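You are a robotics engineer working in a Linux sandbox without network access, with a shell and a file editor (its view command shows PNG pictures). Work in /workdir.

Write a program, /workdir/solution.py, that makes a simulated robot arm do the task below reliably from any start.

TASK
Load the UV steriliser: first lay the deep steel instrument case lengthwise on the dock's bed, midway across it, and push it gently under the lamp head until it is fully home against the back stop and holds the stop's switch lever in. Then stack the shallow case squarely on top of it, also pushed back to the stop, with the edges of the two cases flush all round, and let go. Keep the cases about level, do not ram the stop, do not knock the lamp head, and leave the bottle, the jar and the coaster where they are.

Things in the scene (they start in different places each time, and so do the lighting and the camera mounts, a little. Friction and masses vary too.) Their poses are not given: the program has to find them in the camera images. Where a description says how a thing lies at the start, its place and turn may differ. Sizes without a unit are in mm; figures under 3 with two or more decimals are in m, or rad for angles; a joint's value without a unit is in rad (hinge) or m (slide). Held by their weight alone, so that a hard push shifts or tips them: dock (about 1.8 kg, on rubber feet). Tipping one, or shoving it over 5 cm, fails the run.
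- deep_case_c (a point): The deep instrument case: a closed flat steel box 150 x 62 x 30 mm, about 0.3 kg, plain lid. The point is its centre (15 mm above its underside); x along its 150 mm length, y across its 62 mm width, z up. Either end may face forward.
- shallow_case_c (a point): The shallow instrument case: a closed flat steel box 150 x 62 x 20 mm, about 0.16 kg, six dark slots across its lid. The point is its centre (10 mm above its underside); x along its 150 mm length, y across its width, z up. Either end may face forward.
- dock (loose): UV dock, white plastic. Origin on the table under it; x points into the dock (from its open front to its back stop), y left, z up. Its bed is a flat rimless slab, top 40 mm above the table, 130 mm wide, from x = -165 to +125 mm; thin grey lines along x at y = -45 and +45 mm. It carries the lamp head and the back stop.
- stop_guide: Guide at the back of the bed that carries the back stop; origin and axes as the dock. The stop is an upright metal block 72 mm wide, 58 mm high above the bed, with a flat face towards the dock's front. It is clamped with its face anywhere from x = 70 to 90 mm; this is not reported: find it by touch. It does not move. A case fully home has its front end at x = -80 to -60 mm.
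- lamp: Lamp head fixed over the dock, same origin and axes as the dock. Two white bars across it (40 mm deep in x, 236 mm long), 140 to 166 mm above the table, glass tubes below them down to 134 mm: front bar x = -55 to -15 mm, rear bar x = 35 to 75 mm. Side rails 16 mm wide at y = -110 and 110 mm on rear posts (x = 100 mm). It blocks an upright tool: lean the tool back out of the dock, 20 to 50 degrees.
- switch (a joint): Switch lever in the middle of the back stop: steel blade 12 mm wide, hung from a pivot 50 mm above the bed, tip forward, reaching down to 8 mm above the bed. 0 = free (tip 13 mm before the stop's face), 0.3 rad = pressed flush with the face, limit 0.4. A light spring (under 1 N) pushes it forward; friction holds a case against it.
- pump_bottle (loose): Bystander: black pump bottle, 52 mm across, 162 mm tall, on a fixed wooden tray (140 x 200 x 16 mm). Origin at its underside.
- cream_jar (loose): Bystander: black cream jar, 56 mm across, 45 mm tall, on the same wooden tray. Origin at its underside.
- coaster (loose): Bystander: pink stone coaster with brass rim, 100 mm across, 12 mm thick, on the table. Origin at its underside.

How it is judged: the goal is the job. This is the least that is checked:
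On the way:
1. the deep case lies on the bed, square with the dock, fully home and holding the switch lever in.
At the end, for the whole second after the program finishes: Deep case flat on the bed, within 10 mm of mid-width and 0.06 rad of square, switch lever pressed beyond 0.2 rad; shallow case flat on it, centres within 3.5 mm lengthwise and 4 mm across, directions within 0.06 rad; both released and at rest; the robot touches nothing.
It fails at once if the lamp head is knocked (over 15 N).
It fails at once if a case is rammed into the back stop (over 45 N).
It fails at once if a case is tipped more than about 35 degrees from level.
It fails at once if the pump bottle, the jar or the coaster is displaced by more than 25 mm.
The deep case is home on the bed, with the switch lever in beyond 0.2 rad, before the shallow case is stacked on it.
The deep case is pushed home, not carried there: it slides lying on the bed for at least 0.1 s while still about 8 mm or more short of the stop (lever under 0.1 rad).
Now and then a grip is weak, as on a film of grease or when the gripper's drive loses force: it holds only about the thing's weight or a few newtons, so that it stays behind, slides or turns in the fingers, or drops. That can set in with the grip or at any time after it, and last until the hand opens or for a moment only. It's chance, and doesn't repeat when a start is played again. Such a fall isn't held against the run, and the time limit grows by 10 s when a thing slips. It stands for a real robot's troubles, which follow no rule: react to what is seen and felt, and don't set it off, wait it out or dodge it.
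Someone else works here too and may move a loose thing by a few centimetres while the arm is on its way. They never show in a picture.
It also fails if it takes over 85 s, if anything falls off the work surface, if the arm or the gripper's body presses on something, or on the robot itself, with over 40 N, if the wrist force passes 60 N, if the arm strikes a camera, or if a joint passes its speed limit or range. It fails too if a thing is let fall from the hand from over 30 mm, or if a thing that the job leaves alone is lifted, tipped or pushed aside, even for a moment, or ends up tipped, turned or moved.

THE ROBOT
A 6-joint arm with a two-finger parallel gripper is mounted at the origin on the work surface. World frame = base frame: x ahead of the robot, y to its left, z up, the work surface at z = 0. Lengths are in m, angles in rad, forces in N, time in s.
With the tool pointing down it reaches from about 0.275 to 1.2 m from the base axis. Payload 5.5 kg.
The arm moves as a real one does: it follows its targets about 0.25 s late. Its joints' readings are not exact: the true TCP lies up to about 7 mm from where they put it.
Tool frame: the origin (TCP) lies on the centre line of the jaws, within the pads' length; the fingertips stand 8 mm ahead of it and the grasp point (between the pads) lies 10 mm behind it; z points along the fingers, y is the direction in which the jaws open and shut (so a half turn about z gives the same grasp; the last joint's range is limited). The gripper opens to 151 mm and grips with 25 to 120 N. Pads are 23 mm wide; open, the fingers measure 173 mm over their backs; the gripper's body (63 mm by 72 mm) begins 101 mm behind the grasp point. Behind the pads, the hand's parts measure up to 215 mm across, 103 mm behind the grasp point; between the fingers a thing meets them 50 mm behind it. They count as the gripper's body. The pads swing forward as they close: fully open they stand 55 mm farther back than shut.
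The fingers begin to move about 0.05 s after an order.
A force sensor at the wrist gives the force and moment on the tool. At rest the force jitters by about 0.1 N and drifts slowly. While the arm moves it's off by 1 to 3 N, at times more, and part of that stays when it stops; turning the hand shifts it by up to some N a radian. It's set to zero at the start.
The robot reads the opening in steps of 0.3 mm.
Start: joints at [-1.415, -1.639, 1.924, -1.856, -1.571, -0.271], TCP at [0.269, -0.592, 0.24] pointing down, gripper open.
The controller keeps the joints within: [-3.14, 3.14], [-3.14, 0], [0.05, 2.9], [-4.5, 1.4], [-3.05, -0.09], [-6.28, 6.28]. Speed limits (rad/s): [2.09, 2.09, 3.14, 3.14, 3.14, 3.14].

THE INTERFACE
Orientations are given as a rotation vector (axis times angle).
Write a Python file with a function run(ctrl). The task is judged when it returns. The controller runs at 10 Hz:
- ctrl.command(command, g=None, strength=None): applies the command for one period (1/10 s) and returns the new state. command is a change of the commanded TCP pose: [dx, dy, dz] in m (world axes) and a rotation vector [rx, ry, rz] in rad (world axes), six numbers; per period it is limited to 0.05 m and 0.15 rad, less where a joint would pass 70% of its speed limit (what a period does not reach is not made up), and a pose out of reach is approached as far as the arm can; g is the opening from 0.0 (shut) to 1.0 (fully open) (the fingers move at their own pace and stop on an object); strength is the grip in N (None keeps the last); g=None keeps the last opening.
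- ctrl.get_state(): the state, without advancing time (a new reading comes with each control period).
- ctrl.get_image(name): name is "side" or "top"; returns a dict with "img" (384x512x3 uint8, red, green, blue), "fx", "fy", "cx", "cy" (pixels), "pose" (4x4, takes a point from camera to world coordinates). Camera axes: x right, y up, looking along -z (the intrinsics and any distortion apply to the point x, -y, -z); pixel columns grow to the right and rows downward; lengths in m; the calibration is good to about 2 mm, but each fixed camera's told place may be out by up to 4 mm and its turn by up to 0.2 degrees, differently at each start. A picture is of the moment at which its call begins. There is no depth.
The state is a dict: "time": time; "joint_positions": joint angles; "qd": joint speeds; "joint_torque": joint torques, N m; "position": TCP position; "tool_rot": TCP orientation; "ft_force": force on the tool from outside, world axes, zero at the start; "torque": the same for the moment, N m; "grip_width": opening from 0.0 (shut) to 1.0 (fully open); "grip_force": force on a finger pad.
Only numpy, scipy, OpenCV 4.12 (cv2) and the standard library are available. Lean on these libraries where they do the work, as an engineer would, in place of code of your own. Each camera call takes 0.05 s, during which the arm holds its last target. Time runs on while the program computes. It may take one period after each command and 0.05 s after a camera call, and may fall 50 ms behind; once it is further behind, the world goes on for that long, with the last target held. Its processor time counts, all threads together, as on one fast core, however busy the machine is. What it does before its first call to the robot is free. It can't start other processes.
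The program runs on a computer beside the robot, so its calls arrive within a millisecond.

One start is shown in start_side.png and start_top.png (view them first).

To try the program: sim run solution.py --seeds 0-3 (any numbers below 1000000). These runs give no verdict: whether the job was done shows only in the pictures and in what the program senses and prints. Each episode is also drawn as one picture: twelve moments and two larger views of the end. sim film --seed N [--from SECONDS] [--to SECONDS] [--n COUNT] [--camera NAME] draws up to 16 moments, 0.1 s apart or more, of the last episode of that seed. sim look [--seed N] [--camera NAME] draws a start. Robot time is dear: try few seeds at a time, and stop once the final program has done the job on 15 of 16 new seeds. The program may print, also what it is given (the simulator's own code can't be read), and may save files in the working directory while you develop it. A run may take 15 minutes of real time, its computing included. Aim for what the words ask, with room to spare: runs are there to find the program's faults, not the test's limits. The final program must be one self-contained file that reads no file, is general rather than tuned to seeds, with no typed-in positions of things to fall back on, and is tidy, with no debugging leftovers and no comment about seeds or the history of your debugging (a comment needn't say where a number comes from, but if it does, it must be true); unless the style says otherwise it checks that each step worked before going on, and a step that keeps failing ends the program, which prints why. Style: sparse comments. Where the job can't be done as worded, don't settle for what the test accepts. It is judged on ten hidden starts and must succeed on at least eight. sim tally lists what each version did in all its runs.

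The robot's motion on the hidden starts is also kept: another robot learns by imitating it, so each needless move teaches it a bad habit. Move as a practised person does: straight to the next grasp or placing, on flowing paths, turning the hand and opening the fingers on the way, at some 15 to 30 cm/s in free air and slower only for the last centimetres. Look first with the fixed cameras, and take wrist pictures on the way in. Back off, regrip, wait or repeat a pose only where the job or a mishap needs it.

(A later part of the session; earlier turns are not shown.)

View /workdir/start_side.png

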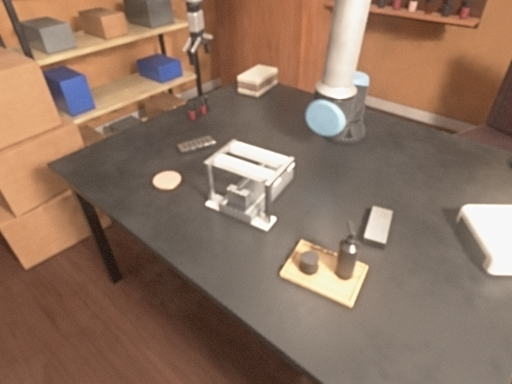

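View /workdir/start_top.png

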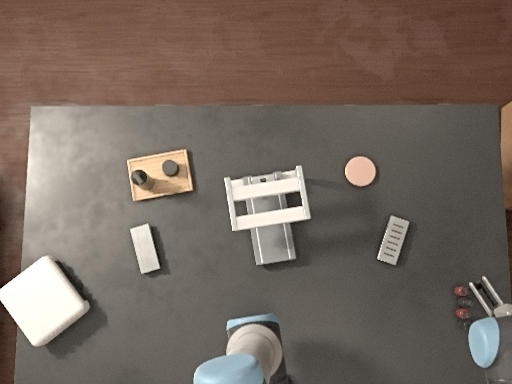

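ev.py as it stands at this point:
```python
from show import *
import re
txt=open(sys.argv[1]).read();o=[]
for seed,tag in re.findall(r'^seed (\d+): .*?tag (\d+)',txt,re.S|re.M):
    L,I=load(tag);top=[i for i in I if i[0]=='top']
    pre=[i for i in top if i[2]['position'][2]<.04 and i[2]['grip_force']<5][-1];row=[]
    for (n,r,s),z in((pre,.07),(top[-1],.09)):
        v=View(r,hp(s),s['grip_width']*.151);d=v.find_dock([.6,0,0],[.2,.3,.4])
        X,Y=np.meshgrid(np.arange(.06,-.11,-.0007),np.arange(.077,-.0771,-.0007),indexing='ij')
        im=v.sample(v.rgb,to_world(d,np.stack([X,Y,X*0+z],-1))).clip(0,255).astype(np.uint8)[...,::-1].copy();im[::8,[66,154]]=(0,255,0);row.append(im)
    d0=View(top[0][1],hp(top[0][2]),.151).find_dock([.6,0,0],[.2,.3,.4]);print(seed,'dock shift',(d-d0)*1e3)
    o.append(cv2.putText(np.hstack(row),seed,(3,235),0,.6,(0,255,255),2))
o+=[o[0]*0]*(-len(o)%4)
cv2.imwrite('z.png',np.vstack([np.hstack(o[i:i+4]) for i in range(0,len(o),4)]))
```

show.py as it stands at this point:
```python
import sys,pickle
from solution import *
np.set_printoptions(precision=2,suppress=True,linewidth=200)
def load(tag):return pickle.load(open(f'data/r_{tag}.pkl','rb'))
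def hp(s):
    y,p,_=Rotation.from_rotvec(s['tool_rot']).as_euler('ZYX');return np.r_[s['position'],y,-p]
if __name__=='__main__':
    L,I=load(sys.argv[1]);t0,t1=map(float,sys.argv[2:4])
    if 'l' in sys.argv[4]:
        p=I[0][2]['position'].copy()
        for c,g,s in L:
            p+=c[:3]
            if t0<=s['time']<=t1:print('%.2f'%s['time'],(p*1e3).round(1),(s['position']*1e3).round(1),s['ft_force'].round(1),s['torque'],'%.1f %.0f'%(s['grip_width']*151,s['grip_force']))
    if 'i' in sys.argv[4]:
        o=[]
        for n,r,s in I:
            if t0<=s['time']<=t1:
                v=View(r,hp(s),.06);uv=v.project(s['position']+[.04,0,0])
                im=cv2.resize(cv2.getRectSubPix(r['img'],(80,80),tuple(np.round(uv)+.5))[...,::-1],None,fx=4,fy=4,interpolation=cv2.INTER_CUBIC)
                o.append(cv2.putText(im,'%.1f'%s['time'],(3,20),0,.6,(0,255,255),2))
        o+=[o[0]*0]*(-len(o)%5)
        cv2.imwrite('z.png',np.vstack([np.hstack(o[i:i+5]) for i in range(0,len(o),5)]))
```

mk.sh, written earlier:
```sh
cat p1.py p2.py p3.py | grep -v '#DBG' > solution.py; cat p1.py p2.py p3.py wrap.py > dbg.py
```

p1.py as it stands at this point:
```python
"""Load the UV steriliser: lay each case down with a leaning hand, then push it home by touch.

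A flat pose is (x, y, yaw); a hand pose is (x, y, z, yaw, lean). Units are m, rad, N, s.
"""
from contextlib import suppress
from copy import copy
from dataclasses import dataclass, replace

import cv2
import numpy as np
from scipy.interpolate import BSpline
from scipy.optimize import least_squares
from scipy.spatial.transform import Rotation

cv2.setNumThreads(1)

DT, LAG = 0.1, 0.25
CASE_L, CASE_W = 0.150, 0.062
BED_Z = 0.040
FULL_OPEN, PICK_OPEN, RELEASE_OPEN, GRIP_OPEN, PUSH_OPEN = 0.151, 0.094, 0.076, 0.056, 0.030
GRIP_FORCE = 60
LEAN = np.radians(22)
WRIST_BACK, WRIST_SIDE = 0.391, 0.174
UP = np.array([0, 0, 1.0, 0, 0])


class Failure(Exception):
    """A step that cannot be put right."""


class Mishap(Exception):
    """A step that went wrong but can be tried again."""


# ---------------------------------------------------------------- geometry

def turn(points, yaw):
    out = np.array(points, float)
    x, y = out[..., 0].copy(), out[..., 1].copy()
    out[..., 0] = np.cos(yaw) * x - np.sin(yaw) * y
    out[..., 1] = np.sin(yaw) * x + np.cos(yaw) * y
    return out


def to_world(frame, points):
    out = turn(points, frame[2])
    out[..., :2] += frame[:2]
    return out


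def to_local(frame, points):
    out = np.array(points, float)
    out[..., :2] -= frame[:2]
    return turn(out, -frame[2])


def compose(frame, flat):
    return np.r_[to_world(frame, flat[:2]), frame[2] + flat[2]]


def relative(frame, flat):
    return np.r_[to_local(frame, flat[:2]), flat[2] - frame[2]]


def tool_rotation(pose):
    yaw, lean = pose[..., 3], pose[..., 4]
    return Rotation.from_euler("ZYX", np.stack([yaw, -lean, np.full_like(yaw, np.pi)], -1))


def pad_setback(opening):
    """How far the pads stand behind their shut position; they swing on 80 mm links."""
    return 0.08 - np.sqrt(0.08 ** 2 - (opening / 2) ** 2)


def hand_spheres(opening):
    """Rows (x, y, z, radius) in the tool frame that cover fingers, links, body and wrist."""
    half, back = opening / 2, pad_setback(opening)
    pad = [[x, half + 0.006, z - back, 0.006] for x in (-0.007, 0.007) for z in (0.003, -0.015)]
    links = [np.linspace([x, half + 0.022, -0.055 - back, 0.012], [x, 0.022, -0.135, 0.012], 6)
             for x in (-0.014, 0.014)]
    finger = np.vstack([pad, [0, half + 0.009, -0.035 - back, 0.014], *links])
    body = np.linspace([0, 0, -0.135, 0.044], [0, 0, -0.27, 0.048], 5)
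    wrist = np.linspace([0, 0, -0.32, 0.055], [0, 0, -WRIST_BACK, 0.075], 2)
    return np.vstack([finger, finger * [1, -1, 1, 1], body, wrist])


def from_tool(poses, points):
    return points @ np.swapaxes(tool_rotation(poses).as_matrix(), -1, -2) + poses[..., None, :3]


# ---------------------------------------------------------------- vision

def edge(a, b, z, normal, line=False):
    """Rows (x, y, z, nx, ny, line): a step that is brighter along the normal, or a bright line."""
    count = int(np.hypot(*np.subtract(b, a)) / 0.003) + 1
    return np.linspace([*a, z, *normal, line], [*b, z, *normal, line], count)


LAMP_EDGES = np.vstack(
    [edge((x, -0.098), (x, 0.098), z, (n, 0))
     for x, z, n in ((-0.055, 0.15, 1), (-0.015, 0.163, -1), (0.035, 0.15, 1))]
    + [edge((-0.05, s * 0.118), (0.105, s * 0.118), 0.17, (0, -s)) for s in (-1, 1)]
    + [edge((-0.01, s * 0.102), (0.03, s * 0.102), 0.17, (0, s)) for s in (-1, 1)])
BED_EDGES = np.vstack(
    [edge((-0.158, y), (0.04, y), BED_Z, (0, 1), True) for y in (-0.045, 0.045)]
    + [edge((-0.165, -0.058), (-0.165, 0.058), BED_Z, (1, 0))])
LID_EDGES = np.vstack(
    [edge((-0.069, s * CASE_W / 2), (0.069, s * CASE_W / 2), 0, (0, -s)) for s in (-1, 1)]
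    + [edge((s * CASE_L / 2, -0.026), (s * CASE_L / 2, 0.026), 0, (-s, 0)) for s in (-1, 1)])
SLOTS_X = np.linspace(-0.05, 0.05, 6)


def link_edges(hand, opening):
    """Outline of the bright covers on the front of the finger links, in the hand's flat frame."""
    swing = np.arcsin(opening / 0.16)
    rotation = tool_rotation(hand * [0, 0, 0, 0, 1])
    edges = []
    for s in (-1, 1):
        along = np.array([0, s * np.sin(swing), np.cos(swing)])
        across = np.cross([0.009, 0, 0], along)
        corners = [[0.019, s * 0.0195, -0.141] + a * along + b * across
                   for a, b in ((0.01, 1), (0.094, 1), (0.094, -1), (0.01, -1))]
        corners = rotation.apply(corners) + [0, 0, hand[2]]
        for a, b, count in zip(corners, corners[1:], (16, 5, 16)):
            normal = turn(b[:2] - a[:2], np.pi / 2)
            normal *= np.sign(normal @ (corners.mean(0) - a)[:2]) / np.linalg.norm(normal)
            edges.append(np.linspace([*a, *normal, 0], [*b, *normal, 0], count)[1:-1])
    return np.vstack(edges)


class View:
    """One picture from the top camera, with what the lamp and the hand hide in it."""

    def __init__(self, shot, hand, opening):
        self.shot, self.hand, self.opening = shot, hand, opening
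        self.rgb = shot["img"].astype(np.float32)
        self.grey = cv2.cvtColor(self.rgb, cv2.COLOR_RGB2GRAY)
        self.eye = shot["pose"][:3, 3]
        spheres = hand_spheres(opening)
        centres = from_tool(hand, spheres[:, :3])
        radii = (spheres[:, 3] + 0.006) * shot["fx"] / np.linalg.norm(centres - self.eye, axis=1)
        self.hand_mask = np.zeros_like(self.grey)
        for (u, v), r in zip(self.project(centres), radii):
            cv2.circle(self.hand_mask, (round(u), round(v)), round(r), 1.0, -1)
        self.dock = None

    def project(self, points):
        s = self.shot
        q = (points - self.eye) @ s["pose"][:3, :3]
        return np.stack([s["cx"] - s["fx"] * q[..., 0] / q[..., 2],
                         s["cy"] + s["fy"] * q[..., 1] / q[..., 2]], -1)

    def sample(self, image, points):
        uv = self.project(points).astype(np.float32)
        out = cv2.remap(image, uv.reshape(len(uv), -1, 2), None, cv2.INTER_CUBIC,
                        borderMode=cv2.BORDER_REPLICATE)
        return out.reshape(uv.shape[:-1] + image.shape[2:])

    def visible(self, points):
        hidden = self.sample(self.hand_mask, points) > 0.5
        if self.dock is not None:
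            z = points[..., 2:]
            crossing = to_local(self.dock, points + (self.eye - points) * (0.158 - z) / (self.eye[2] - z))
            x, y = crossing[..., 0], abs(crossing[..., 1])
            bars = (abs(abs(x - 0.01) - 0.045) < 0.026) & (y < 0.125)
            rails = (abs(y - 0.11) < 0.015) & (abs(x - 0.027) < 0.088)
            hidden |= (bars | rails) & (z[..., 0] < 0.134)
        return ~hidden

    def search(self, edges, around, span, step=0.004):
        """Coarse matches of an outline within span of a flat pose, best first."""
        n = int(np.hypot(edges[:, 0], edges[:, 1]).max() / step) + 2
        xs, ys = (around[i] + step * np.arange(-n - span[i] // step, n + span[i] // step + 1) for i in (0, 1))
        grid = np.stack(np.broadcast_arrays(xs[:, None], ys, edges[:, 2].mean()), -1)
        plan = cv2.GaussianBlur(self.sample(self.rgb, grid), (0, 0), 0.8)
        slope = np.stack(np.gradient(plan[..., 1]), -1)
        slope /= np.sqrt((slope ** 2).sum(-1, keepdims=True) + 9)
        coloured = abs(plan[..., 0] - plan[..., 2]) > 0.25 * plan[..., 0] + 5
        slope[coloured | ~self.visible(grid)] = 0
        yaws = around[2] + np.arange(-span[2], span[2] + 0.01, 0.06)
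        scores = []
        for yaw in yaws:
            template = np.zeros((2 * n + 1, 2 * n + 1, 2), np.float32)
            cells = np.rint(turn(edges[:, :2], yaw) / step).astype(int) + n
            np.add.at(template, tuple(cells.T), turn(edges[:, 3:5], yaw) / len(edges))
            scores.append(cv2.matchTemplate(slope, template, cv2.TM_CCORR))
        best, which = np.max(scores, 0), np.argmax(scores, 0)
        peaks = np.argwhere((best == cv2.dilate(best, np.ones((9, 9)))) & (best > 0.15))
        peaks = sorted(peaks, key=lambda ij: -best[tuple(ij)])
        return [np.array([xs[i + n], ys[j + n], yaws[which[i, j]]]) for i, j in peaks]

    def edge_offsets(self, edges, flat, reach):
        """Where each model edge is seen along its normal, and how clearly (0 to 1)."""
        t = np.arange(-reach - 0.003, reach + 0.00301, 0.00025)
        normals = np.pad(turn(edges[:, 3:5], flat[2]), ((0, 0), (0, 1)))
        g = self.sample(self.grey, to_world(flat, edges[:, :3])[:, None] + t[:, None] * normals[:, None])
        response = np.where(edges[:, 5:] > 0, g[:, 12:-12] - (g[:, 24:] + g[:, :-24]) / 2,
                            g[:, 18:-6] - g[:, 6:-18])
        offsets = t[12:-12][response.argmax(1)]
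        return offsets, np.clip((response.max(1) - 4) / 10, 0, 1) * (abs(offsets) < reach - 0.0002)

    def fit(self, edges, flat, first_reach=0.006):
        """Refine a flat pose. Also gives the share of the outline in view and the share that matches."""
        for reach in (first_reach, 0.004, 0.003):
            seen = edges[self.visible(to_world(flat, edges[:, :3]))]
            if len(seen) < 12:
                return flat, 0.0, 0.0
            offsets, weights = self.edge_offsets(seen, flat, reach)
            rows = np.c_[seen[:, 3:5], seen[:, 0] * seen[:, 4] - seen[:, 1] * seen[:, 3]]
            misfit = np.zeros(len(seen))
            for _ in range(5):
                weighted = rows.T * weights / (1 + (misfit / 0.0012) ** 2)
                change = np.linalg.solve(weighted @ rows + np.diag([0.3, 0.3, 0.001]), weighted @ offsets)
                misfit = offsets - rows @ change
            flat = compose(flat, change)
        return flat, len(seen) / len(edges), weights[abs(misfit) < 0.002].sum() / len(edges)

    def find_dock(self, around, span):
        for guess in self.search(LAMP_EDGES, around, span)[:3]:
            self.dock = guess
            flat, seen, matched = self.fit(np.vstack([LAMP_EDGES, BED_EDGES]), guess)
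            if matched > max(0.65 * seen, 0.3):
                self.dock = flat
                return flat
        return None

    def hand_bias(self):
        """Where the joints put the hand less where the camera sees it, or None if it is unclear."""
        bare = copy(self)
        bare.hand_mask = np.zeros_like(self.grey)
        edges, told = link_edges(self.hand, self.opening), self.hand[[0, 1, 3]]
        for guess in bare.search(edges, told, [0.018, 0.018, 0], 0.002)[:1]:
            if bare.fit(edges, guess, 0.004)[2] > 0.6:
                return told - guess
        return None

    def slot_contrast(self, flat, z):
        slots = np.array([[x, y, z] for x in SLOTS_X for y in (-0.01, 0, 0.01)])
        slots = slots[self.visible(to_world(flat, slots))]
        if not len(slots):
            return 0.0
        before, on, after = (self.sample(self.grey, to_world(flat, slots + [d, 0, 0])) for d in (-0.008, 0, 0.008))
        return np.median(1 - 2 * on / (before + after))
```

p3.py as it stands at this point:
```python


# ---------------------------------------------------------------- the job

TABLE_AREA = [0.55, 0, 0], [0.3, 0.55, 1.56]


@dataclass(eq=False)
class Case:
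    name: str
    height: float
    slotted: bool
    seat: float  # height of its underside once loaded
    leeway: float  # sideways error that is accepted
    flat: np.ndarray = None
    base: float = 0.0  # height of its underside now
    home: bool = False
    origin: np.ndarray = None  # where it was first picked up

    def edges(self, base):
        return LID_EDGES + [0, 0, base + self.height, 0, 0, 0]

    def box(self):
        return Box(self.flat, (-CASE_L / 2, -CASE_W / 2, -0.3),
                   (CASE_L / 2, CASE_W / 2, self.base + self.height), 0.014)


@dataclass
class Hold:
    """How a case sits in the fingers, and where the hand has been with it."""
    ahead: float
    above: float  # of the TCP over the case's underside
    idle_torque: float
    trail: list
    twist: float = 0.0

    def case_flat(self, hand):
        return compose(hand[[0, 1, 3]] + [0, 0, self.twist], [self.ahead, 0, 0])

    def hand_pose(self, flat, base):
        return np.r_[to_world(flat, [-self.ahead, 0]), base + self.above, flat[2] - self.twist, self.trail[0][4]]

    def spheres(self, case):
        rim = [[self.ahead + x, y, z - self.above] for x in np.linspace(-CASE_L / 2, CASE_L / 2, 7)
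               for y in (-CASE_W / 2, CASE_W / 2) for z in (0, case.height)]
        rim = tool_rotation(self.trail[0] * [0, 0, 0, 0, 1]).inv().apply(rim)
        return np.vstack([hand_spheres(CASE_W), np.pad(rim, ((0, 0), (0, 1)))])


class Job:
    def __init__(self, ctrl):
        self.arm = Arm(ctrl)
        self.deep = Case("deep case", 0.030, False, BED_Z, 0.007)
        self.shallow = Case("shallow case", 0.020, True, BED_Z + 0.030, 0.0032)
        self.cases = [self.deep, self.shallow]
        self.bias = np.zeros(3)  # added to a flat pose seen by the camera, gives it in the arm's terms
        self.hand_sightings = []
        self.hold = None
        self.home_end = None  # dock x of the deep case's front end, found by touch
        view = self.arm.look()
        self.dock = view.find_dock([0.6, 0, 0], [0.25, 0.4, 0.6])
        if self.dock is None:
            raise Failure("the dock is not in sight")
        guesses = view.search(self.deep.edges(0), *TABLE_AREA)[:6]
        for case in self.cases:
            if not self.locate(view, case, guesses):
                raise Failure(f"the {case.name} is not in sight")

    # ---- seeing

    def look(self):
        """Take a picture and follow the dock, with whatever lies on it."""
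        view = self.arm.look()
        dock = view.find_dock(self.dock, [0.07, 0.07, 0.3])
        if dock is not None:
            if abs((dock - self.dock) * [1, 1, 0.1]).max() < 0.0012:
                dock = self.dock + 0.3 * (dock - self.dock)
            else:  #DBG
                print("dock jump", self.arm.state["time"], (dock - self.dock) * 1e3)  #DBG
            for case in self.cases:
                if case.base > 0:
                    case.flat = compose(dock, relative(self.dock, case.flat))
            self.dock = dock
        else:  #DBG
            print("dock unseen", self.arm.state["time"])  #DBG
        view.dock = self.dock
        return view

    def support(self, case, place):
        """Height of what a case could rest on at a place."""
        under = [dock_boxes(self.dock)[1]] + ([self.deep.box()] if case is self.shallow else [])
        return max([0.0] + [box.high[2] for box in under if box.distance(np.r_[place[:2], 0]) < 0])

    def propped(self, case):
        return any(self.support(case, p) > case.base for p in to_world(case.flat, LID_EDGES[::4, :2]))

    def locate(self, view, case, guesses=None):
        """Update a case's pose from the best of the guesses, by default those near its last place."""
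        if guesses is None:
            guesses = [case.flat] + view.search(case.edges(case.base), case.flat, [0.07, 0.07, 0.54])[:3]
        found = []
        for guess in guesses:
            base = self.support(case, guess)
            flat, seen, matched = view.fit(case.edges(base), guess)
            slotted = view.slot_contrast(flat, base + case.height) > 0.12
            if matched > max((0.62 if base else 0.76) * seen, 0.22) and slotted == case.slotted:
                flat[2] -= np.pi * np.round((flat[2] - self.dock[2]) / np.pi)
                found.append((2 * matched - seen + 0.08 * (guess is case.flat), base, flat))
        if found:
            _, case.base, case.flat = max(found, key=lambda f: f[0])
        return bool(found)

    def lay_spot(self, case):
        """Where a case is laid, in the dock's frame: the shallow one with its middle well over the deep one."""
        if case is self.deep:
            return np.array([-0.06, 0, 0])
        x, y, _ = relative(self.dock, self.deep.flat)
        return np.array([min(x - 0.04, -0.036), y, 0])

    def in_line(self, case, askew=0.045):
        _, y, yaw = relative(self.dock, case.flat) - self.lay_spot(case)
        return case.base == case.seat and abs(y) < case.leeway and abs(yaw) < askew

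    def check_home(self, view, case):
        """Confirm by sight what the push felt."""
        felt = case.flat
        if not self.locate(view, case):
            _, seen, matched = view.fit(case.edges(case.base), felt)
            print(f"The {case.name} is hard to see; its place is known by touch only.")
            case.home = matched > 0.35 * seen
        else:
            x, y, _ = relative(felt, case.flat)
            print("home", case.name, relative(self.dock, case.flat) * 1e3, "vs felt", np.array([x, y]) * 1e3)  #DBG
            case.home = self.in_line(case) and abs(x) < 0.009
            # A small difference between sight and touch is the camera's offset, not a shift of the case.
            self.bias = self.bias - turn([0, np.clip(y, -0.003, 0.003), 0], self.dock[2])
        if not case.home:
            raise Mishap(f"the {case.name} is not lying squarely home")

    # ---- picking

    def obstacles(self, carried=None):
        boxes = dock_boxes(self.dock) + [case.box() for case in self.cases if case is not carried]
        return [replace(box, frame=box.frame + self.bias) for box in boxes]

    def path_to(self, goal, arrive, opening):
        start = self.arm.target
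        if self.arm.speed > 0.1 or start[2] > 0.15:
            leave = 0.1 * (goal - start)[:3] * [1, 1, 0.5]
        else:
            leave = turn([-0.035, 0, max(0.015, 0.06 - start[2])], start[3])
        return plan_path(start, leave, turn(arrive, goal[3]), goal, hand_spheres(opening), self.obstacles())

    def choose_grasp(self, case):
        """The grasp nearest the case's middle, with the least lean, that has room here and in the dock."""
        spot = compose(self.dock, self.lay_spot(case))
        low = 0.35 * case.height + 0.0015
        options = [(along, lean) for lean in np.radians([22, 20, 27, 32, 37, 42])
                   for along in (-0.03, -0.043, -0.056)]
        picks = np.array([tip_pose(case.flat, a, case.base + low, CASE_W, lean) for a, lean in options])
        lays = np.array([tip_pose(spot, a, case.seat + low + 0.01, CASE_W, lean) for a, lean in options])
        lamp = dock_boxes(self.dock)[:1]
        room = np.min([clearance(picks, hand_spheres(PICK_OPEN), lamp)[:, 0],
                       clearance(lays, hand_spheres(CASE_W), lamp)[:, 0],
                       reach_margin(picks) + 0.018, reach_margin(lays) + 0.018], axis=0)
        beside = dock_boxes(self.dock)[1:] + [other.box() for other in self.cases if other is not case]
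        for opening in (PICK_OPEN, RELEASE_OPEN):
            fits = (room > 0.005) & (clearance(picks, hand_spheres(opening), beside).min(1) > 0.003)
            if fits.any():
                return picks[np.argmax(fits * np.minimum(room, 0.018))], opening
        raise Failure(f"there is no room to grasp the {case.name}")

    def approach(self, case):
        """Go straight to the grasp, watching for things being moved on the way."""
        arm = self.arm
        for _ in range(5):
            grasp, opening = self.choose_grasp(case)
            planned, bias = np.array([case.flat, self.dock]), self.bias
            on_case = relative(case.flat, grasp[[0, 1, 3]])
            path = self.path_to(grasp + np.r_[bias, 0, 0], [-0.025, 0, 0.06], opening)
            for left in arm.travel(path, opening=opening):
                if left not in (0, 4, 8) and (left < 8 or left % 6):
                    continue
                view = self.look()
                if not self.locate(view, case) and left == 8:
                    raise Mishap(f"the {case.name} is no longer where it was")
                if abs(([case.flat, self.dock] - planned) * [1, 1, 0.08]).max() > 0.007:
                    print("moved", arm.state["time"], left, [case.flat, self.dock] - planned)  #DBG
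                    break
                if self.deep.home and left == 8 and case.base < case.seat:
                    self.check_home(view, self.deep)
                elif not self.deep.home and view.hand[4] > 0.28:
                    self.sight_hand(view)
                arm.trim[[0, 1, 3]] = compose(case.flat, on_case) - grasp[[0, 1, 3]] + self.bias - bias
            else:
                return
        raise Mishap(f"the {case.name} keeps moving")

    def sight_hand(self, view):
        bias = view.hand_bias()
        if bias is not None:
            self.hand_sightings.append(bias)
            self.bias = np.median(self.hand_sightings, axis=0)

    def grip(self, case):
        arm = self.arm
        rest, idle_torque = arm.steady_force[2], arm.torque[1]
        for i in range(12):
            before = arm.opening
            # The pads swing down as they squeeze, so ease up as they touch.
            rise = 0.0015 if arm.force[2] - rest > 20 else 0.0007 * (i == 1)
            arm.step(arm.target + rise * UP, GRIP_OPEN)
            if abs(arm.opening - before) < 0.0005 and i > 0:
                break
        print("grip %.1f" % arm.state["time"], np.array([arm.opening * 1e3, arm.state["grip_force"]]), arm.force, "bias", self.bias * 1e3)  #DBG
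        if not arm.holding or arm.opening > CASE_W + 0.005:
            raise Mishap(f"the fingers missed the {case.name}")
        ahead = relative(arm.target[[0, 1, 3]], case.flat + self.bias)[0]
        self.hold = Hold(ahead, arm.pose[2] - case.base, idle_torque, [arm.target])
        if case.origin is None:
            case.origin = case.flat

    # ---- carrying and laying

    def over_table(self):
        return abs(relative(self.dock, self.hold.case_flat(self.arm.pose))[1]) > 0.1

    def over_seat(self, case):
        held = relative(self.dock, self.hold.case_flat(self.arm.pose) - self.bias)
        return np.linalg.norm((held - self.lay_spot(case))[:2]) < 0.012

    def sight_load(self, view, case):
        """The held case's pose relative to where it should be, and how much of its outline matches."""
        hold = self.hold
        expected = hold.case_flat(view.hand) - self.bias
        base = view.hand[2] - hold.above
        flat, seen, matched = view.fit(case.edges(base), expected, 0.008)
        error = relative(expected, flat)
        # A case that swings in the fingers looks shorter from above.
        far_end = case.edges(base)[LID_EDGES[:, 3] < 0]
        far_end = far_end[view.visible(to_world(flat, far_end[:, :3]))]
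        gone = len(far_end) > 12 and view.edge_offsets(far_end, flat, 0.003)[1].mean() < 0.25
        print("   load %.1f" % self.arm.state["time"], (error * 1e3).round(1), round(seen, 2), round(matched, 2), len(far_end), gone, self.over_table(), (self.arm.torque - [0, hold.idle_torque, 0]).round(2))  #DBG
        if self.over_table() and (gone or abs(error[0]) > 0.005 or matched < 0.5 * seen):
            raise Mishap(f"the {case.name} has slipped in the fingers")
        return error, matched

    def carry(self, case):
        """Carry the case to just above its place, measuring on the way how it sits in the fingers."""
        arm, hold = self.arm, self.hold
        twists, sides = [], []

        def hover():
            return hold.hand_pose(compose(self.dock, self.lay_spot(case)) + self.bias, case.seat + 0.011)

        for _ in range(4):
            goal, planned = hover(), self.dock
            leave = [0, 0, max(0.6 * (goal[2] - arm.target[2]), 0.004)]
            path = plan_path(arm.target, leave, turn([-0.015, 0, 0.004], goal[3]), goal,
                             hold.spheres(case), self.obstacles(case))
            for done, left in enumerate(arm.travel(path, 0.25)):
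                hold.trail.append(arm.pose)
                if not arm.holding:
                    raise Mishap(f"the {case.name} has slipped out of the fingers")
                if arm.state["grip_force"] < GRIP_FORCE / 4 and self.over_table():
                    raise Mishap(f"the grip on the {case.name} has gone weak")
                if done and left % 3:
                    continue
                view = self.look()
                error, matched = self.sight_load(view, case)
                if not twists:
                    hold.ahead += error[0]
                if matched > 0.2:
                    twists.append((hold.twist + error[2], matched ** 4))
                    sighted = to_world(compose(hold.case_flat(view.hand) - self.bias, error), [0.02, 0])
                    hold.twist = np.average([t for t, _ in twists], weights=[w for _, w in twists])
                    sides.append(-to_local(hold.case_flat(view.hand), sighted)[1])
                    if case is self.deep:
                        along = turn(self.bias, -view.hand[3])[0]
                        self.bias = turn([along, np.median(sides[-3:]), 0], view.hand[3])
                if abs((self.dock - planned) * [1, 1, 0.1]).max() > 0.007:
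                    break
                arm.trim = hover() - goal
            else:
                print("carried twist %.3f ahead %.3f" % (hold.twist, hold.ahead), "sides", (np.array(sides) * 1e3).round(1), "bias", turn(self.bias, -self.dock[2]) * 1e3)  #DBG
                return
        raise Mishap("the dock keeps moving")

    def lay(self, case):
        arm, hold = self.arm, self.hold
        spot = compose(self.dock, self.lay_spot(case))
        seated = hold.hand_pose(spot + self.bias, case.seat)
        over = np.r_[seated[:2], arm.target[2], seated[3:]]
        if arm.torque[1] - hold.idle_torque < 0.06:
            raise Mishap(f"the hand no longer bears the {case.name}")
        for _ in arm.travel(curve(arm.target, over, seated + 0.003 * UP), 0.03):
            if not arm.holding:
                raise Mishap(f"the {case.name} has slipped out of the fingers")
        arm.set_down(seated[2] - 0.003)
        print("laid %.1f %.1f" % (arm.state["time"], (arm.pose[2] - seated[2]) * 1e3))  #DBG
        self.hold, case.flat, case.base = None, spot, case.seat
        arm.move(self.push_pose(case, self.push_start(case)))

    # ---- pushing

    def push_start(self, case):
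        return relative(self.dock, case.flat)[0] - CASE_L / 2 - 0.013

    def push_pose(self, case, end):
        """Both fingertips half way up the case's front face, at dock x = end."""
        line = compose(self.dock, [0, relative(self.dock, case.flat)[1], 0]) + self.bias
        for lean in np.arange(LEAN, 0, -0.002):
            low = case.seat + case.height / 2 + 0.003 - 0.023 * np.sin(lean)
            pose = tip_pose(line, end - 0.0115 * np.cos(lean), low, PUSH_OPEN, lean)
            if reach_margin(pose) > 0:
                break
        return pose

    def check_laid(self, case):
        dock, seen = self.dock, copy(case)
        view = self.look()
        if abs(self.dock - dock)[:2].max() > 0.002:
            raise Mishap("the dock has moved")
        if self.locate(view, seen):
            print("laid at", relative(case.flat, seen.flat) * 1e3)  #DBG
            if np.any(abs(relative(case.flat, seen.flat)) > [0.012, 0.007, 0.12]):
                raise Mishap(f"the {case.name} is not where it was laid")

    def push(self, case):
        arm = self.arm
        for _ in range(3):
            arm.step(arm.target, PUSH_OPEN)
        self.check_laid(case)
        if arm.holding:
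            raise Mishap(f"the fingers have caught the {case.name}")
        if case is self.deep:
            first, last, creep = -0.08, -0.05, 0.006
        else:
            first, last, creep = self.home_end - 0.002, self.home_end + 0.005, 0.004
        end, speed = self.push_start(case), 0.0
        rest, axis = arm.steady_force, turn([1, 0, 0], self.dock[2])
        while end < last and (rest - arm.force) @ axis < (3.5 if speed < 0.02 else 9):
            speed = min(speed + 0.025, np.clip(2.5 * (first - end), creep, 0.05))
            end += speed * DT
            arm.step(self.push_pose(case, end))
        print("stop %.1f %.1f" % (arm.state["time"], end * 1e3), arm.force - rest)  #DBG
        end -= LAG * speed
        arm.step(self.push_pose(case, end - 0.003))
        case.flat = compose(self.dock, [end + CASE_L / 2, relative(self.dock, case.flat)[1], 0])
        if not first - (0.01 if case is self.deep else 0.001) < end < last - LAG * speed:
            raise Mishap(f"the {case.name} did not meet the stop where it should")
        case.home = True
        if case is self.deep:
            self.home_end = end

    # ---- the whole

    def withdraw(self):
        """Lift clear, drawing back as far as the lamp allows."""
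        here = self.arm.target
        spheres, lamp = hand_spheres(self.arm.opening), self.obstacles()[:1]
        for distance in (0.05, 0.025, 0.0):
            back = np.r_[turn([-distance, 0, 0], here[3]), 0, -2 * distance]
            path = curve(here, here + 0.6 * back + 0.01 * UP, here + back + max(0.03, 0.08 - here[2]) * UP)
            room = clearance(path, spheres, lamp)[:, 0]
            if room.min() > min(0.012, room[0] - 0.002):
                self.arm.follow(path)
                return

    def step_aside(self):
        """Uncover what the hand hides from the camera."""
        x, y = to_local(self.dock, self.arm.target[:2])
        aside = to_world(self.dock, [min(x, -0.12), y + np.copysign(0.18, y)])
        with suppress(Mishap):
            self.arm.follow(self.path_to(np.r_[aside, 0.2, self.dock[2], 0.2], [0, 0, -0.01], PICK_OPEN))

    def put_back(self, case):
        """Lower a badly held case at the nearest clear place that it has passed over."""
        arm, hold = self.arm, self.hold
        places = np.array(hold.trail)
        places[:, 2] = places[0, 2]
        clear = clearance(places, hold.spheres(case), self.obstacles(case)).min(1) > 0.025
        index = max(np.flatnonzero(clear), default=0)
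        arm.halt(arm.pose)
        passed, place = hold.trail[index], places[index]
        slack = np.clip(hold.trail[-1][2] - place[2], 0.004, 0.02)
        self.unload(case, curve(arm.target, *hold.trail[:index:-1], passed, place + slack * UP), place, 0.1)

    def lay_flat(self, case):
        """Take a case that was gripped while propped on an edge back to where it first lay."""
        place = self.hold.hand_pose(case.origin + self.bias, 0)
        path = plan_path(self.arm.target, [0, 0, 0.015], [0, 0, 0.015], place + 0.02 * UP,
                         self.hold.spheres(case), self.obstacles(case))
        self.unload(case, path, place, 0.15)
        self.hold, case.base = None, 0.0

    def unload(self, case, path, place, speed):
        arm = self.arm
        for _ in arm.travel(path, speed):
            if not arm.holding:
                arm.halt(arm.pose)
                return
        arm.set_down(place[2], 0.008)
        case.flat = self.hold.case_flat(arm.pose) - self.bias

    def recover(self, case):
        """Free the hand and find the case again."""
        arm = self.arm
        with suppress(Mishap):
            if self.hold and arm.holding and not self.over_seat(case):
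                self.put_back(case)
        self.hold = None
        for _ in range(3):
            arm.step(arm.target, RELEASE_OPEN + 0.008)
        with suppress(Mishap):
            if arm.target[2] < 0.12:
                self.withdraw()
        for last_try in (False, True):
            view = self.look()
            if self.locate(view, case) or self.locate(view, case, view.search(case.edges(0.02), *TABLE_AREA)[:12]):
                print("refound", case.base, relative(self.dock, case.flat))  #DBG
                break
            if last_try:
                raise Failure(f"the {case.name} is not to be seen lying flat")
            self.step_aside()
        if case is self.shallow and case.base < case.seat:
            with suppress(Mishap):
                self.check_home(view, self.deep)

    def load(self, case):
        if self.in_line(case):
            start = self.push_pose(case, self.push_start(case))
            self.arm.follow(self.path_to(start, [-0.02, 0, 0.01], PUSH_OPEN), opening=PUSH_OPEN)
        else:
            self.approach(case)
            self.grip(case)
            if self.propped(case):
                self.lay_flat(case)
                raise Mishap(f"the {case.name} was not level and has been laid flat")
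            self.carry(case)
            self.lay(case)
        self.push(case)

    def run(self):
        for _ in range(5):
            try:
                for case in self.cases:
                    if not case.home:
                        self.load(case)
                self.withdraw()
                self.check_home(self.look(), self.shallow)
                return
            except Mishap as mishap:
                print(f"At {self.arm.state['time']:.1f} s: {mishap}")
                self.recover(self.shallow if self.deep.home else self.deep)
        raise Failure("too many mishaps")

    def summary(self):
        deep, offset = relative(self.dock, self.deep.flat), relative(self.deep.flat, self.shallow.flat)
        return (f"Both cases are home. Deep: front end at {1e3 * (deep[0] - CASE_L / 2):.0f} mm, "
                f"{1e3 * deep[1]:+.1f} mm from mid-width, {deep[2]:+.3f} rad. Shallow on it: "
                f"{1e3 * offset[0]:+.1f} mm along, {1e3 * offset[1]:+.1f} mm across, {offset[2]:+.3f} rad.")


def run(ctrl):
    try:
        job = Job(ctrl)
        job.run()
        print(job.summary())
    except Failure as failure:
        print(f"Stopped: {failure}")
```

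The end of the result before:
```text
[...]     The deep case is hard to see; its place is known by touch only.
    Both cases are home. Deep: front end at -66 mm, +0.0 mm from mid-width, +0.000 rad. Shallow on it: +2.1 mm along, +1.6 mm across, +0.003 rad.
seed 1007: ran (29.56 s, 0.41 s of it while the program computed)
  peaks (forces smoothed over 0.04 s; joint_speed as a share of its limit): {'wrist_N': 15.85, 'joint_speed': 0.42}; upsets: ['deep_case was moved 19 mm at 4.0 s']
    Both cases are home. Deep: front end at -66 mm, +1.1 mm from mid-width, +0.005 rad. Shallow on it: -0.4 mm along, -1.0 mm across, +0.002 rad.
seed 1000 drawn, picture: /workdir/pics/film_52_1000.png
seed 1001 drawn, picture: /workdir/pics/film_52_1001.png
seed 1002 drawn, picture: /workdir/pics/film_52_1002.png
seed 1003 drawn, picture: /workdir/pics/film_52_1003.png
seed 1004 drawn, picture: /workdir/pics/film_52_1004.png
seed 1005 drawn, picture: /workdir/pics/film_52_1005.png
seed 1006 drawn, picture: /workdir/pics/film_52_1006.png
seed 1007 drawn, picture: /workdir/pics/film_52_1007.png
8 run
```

```bash
cd /workdir; sim run dbg.py --seeds 1003-1005 > b6.txt; grep -v -e drawn -e printed -e '  load ' b6.txt | cut -c1-200; python3 ev.py b6.txt
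```

View /workdir/z.png

```text
seed 1003: ran (32.21 s, 0.56 s of it while the program computed)
  peaks (forces smoothed over 0.04 s; joint_speed as a share of its limit): {'wrist_N': 20.85, 'joint_speed': 0.38}; upsets: ['deep_case was moved 34 mm at 3.5 s']
    moved 3.6083 12 [[-0.015  0.03  -0.001]
     [-0.     0.    -0.   ]]
    grip 5.8 [60.065 66.268] [-2.352 -0.161 10.056] bias [ 0. -2.  0.]
    carried twist 0.018 ahead 0.032 sides [-0.9 -0.9 -1.  -1.7 -2.9 -3.7 -3.8] bias [-0.278 -3.737  0.   ]
    laid 9.8 -0.1
    laid at [ 0.075  0.3   -3.392]
    stop 15.6 -65.9 [-6.816  0.515  5.056]
    home deep case [41.755  1.977 42.633] vs felt [34.124  1.977]
    At 17.3 s: the deep case is not lying squarely home
    refound 0.04 [0.042 0.002 0.041]
    At 21.1 s: the hand met something on its way
    dock jump 22.3083 [  9.995   4.327 -13.233]
    refound 0.04 [0.041 0.003 0.022]
    At 23.9 s: the hand met something on its way
    dock jump 25.0583 [8.038 1.022 0.213]
    refound 0.04 [0.041 0.005 0.011]
    At 26.7 s: the hand met something on its way
    dock jump 27.9083 [8.365 0.419 0.024]
    refound 0.04 [0.042 0.005 0.   ]
    At 29.6 s: the hand met something on its way
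    dock jump 30.7583 [ 8.952  0.298 -1.241]
    refound 0.04 [ 0.042  0.005 -0.001]
    Stopped: too many mishaps
    tag 3901804
seed 1004: ran (27.22 s, 0.37 s of it while the program computed)
  peaks (forces smoothed over 0.04 s; joint_speed as a share of its limit): {'wrist_N': 20.58, 'joint_speed': 0.41}; upsets: ['deep_case was moved 32 mm at 1.6 s']
    moved 1.6667 12 [[-0.03  -0.01   0.001]
     [ 0.    -0.    -0.   ]]
    grip 3.7 [60.065 64.707] [-2.672  2.763 12.935] bias [ 4. -2.  0.]
    carried twist 0.020 ahead 0.033 sides [2.4 2.9 3.1 3.1 3.2] bias [5.687 2.694 0.   ]
    laid 7.3 0.5
    laid at [-3.397 -0.721 13.73 ]
    stop 12.7 -68.3 [-11.304   1.111   9.497]
    home deep case [ 6.31  -1.203 -0.075] vs felt [ 1.079 -1.203]
    grip 16.1 [59.785 65.354] [-2.697  0.346 12.493] bias [5.878 3.603 0.   ]
    carried twist 0.030 ahead 0.045 sides [9.7 9.8 9.6 9.  8.2 6.9 5.2] bias [5.685 3.901 0.   ]
    laid 20.8 -0.4
    stop 24.8 -68.9 [-7.568  0.686  5.639]
    The shallow case is hard to see; its place is known by touch only.
    Both cases are home. Deep: front end at -69 mm, -1.2 mm from mid-width, -0.000 rad. Shallow on it: -1.2 mm along, -0.0 mm across, +0.000 rad.
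    tag 3764347
seed 1005: ran (28.02 s, 0.37 s of it while the program computed)
  peaks (forces smoothed over 0.04 s; joint_speed as a share of its limit): {'wrist_N': 14.73, 'joint_speed': 0.51}
    grip 3.6 [60.065 65.362] [-2.531  1.25  11.7  ] bias [ 8. -2.  0.]
    carried twist -0.001 ahead 0.032 sides [-1.2 -1.3  0.6  1.1  1.7  2.3  1.2  1.2  1. ] bias [7.96  1.186 0.   ]
    laid 8.0 -0.1
    laid at [-1.857  0.479 -1.578]
    stop 14.2 -63.5 [-4.711 -0.295  2.632]
    The deep case is hard to see; its place is known by touch only.
    grip 17.3 [59.506 65.389] [-2.606  0.608  9.012] bias [7.886 1.608 0.   ]
    carried twist 0.017 ahead 0.045 sides [ 4.2  4.9  4.8  3.8  2.   0.5  0.4 -0.6  1.4] bias [7.96  1.184 0.   ]
    laid 21.5 -0.0
    laid at [ 0.351  0.308 -3.57 ]
    stop 25.6 -64.0 [-8.116  0.381  5.913]
    The shallow case is hard to see; its place is known by touch only.
    Both cases are home. Deep: front end at -65 mm, -0.0 mm from mid-width, +0.000 rad. Shallow on it: -0.1 mm along, -0.0 mm across, +0.000 rad.
    tag 3900053
3 run
1003 dock shift [ 35.35   6.06 -14.62]
1004 dock shift [ 0.17 -0.14  0.98]
1005 dock shift [ 0.1   0.03 -0.68]
```

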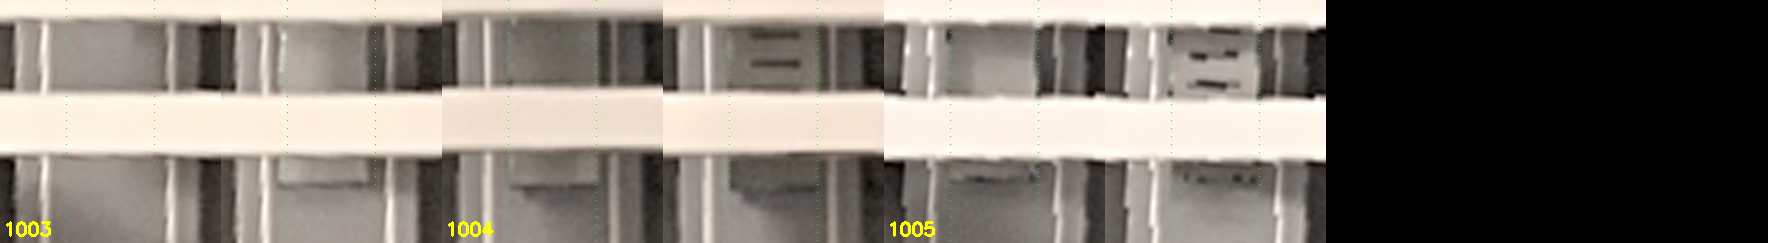

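```bash
cd /workdir; cat > t5.py <<'E'
from show import *
import glob,io,contextlib
rng=np.random.default_rng(0);bad=0;N=0
for f in sorted(glob.glob('data/r_*.pkl')):
    L,I=pickle.load(open(f,'rb'));top=[i for i in I if i[0]=='top']
    stops=[s for (c,g,s) in L if s['grip_width']<.21 and np.hypot(*s['ft_force'][:2])>3.6 and 1e-4<np.linalg.norm(c[:3])<.001]
    sd=[s for s in stops if s['position'][2]<.07][0];ss=[s for s in stops if s['position'][2]>.07]
    tg=min([s['time'] for c,g,s in L if s['time']>sd['time'] and s['grip_force']>40]+[sd['time']+4])
    line=f[7:14]
    for k,fr in enumerate(([i for i in top if sd['time']+1.2<i[2]['time']<tg],top[-2:] if ss else [])):
        R=[];faint=0;fail=0;miss=0
        for n,r,s in fr:
            v=View(r,hp(s),s['grip_width']*.151);d=v.find_dock([.6,0,0],[.2,.3,.4])
            x0=to_local(d,sd['position'])[0]+.0131+.075-.003
            for t in range(5):
                j=Job.__new__(Job);j.dock=d;j.bias=np.zeros(3)
                e=[x0+rng.uniform(-2,2),rng.uniform(-1.5,1.5),0]
                if t==4:e[0]-=.02
                j.deep=Case('d',.03,False,.04,.007,compose(d,e),.04);j.shallow=Case('s',.02,True,.07,.006,compose(d,e),.07);j.cases=[j.deep,j.shallow];c=j.cases[k]
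                o=io.StringIO()
                with contextlib.redirect_stdout(o),contextlib.suppress(Mishap):j.check_home(v,c)
                if t==4:miss+=c.home;continue
                fail+=not c.home
                if o.getvalue():faint+=1
                else:R.append(relative(d,c.flat)*1e3)
        if fr:line+=' | %s ptp %s faint %d fail %d missed %d/%d'%(np.mean(R,0).round(1) if R else '-',np.ptp(R,axis=0).round(1) if R else '-',faint,fail,miss,len(fr))
    print(line)
E
python3 t5.py; python3 - <<'E'
def rep(a,b):
    global s
    assert s.count(a)==1,a
    s=s.replace(a,b)
s=open('p1.py').read()
rep('''def edge(a, b, z, normal, line=False):
    """Rows (x, y, z, nx, ny, line): a step that is brighter along the normal, or a bright line."""''','''BRIGHTER, LINE, EITHER = range(3)


def edge(a, b, z, normal, kind=BRIGHTER):
    """Rows (x, y, z, nx, ny, kind): brighter along the normal, a bright line, or a step either way."""''')
rep("[*a, z, *normal, line], [*b, z, *normal, line]","[*a, z, *normal, kind], [*b, z, *normal, kind]")
rep("(0, 1), True)","(0, 1), LINE)")
rep("[*a, *normal, 0], [*b, *normal, 0]","[*a, *normal, BRIGHTER], [*b, *normal, BRIGHTER]")
rep('''        response = np.where(edges[:, 5:] > 0, g[:, 12:-12] - (g[:, 24:] + g[:, :-24]) / 2,
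                            g[:, 18:-6] - g[:, 6:-18])
''','''        rise, ridge = g[:, 18:-6] - g[:, 6:-18], g[:, 12:-12] - (g[:, 24:] + g[:, :-24]) / 2
        response = np.choose(edges[:, 5:].astype(int), [rise, ridge, np.maximum(rise, -0.6 * rise)])
''')
rep('''    def fit(self''','''    def edge_clarity(self, edges, flat):
        """How clearly each edge point that is in view shows at its place."""
        seen = edges[self.visible(to_world(flat, edges[:, :3]))]
        return self.edge_offsets(seen, flat, 0.003)[1] if len(seen) else np.zeros(0)

    def fit(self''')
open('p1.py','w').write(s)
s=open('p3.py').read()
rep('''        return LID_EDGES + [0, 0, base + self.height, 0, 0, 0]
''','''        return LID_EDGES + [0, 0, base + self.height, 0, 0, 0]

    def resting_edges(self, base):
        """On the dock, the lid may be darker than the bed beside it."""
        edges = self.edges(base)
        edges[edges[:, 3] == 0, 5] = EITHER if base else BRIGHTER
        return edges
''')
a=s.index("            flat, seen, matched = view.fit(case.edges(base), guess)");b=s.index("        if found:")
s=s[:a]+'''            edges = case.resting_edges(base)
            flat, seen, matched = view.fit(edges, guess, 0.008)
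            flat[2] -= np.pi * np.round((flat[2] - self.dock[2]) / np.pi)
            x, y, _ = relative(self.dock, flat)
            expected = guess is case.flat
            clear = matched > max((0.5 if base and expected else 0.65 if base else 0.76) * seen, 0.18)
            end_shows = view.edge_clarity(edges[edges[:, 3] != 0], flat).sum() > 8
            inside_stop = x > 0.019 and abs(y) < 0.06
            slotted = view.slot_contrast(flat, base + case.height) > 0.12
            if clear and (end_shows or expected and not base) and not inside_stop and slotted == case.slotted:
                found.append((2 * matched - seen + 0.08 * expected, base, flat))
'''+s[b:]
rep('''        far_end = case.edges(base)[LID_EDGES[:, 3] < 0]
        far_end = far_end[view.visible(to_world(flat, far_end[:, :3]))]
        gone = len(far_end) > 12 and view.edge_offsets(far_end, flat, 0.003)[1].mean() < 0.25
''','''        far_end = view.edge_clarity(case.edges(base)[LID_EDGES[:, 3] < 0], flat)
        gone = len(far_end) > 12 and far_end.mean() < 0.25
''')
rep("view.fit(case.edges(case.base), felt)","view.fit(case.resting_edges(case.base), felt)")
rep("def in_line(self, case, askew=0.045):","def in_line(self, case):");rep("abs(yaw) < askew","abs(yaw) < 0.05")
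rep('''        if self.locate(view, seen):
            print("laid at", relative(case.flat, seen.flat) * 1e3)  #DBG
            if np.any(abs(relative(case.flat, seen.flat)) > [0.012, 0.007, 0.12]):
                raise Mishap(f"the {case.name} is not where it was laid")
''','''        if self.locate(view, seen) and np.any(abs(relative(case.flat, seen.flat)) > [0.012, 0.007, 0.12]):
            raise Mishap(f"the {case.name} is not where it was laid")
        print("laid at", relative(case.flat, seen.flat) * 1e3)  #DBG
''')
rep('''    def run(self):
        for _ in range(5):
''','''    def run(self):
        mishaps = []
        while True:
''')
rep('''else self.deep)
        raise Failure("too many mishaps")
''','''else self.deep)
                mishaps.append(str(mishap))
                if mishaps.count(mishaps[-1]) == 3 or len(mishaps) == 6:
                    raise Failure(f"trying again does not help: {mishap}") from mishap
''')
open('p3.py','w').write(s)
E
sh mk.sh; echo; python3 t5.py
```

```text
3596986 | - ptp - faint 12 fail 12 missed 0/3 | - ptp - faint 8 fail 8 missed 0/2
3603445 | - ptp - faint 12 fail 12 missed 0/3 | - ptp - faint 8 fail 8 missed 0/2
3667124 | - ptp - faint 12 fail 12 missed 0/3 | - ptp - faint 8 fail 8 missed 0/2
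3677599 | - ptp - faint 12 fail 12 missed 0/3 | - ptp - faint 8 fail 8 missed 0/2
3693747 | - ptp - faint 12 fail 12 missed 0/3 | - ptp - faint 8 fail 8 missed 0/2
3693862 | - ptp - faint 16 fail 16 missed 0/4 | - ptp - faint 8 fail 8 missed 0/2
3747310 | - ptp - faint 12 fail 12 missed 0/3 | - ptp - faint 8 fail 8 missed 0/2
3764347 | - ptp - faint 16 fail 16 missed 0/4 | - ptp - faint 8 fail 8 missed 1/2
3826371 | - ptp - faint 12 fail 11 missed 0/3 | - ptp - faint 8 fail 8 missed 0/2
3841854 | - ptp - faint 16 fail 15 missed 0/4 | - ptp - faint 8 fail 8 missed 0/2
3893995 | - ptp - faint 12 fail 12 missed 0/3 | - ptp - faint 8 fail 8 missed 0/2
3895224 | - ptp - faint 16 fail 16 missed 0/4 | - ptp - faint 8 fail 8 missed 0/2
3900053 | - ptp - faint 16 fail 16 missed 0/4 | - ptp - faint 8 fail 8 missed 0/2
3901804 | - ptp - faint 12 fail 10 missed 0/3
3909823 | - ptp - faint 8 fail 8 missed 0/2 | - ptp - faint 8 fail 8 missed 0/2
3937072 | - ptp - faint 16 fail 16 missed 0/4 | - ptp - faint 8 fail 8 missed 0/2

3596986 | - ptp - faint 12 fail 12 missed 0/3 | - ptp - faint 8 fail 8 missed 0/2
3603445 | - ptp - faint 12 fail 12 missed 0/3 | - ptp - faint 8 fail 8 missed 0/2
3667124 | - ptp - faint 12 fail 12 missed 0/3 | - ptp - faint 8 fail 8 missed 0/2
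3677599 | - ptp - faint 12 fail 12 missed 0/3 | - ptp - faint 8 fail 8 missed 0/2
3693747 | - ptp - faint 12 fail 12 missed 0/3 | - ptp - faint 8 fail 8 missed 0/2
3693862 | - ptp - faint 16 fail 16 missed 0/4 | - ptp - faint 8 fail 8 missed 0/2
3747310 | - ptp - faint 12 fail 12 missed 0/3 | - ptp - faint 8 fail 8 missed 0/2
3764347 | - ptp - faint 16 fail 16 missed 0/4 | - ptp - faint 8 fail 8 missed 1/2
3826371 | - ptp - faint 12 fail 11 missed 0/3 | - ptp - faint 8 fail 8 missed 0/2
3841854 | - ptp - faint 16 fail 15 missed 0/4 | - ptp - faint 8 fail 8 missed 0/2
3893995 | - ptp - faint 12 fail 12 missed 0/3 | - ptp - faint 8 fail 8 missed 0/2
3895224 | - ptp - faint 16 fail 16 missed 0/4 | - ptp - faint 8 fail 8 missed 0/2
3900053 | - ptp - faint 16 fail 16 missed 0/4 | - ptp - faint 8 fail 8 missed 0/2
3901804 | - ptp - faint 12 fail 10 missed 0/3
3909823 | - ptp - faint 8 fail 8 missed 0/2 | - ptp - faint 8 fail 8 missed 0/2
3937072 | - ptp - faint 16 fail 16 missed 0/4 | - ptp - faint 8 fail 8 missed 0/2
```

```bash
cd /workdir; sed -i 's/uniform(-2,2)/uniform(-.002,.002)/; s/uniform(-1.5,1.5)/uniform(-.0015,.0015)/' t5.py; python3 t5.py
```

```text
3596986 | [-1.  -0.   1.4] ptp [0.1 0.2 7.4] faint 0 fail 0 missed 1/3 | [-1.5  0.4 -1.8] ptp [0.2 0.3 9.8] faint 0 fail 0 missed 0/2
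3603445 | [6.7 1.1 1.2] ptp [0.2 0.1 1.9] faint 0 fail 0 missed 0/3 | [ 6.1  1.7 -0.9] ptp [0.2 0.1 1.7] faint 0 fail 0 missed 0/2
3667124 | [-2.4 -1.4 -4.3] ptp [0.1 0.1 2.7] faint 0 fail 0 missed 0/3 | [-2.8 -3.6  4.5] ptp [0.2 0.3 3.5] faint 0 fail 0 missed 0/2
3677599 | [ 7.6 -0.9 -3.8] ptp [0.2 0.2 5.7] faint 0 fail 0 missed 3/3 | [ 6.5 -0.8  1.2] ptp [0.2 0.1 1.9] faint 0 fail 0 missed 2/2
3693747 | [7.2 1.  2.8] ptp [0.1 0.1 3.7] faint 0 fail 0 missed 3/3 | [6.5 0.2 4.4] ptp [0.2 0.1 3.9] faint 0 fail 0 missed 2/2
3693862 | [-5.2 -0.6 -4.1] ptp [0.2 0.2 5.1] faint 0 fail 0 missed 0/4 | [-5.4 -1.   0. ] ptp [0.1 0.2 2.2] faint 0 fail 0 missed 2/2
3747310 | [12.  -0.9 -4.2] ptp [0.1 0.1 1.6] faint 0 fail 0 missed 0/3 | [11.8  0.2  5.5] ptp [0.2 0.1 4.3] faint 0 fail 0 missed 2/2
3764347 | [ 6.3 -1.1  2. ] ptp [0.1 0.2 3.1] faint 0 fail 0 missed 4/4 | [  5.8  -1.1 -10.8] ptp [0.7 0.3 5.9] faint 0 fail 0 missed 2/2
3826371 | [-3.4  1.8 -6.8] ptp [0.1 0.  1. ] faint 0 fail 0 missed 3/3 | [-3.4  2.1  4.9] ptp [0.2 0.1 3.1] faint 0 fail 0 missed 2/2
3841854 | [ 8.6 -1.3  2.4] ptp [ 0.2  0.8 49.6] faint 0 fail 0 missed 0/4 | [  8.4  -2.1 -18.7] ptp [0.1 0.1 1.5] faint 0 fail 0 missed 0/2
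3893995 | [-3.   2.2 -0.5] ptp [0.3 0.1 3.6] faint 0 fail 0 missed 0/3 | [-2.7  3.  -6.5] ptp [0.2 0.2 2.1] faint 0 fail 0 missed 2/2
3895224 | [ 7.1 -0.7  2. ] ptp [0.2 0.2 4.2] faint 0 fail 0 missed 4/4 | [ 7.3 -1.6 -0.5] ptp [0.1 0.1 2.9] faint 0 fail 0 missed 1/2
3900053 | [15.6 11.9  3.7] ptp [30.  70.4 42.8] faint 9 fail 1 missed 4/4 | [11.5  1.1 31.3] ptp [ 0.5  0.2 18.9] faint 5 fail 0 missed 2/2
3901804 | - ptp - faint 12 fail 0 missed 3/3
3909823 | [ 3.2 -0.3 -1.7] ptp [0.1 0.1 2.1] faint 0 fail 0 missed 0/2 | [ 2.7 -0.   8.6] ptp [0.1 0.1 2.8] faint 0 fail 0 missed 2/2
3937072 | [-2.3  0.5 -1. ] ptp [0.1 0.2 4.8] faint 0 fail 0 missed 0/4 | [-1.8  1.9  9.3] ptp [0.2 0.1 2.7] faint 0 fail 0 missed 2/2
```

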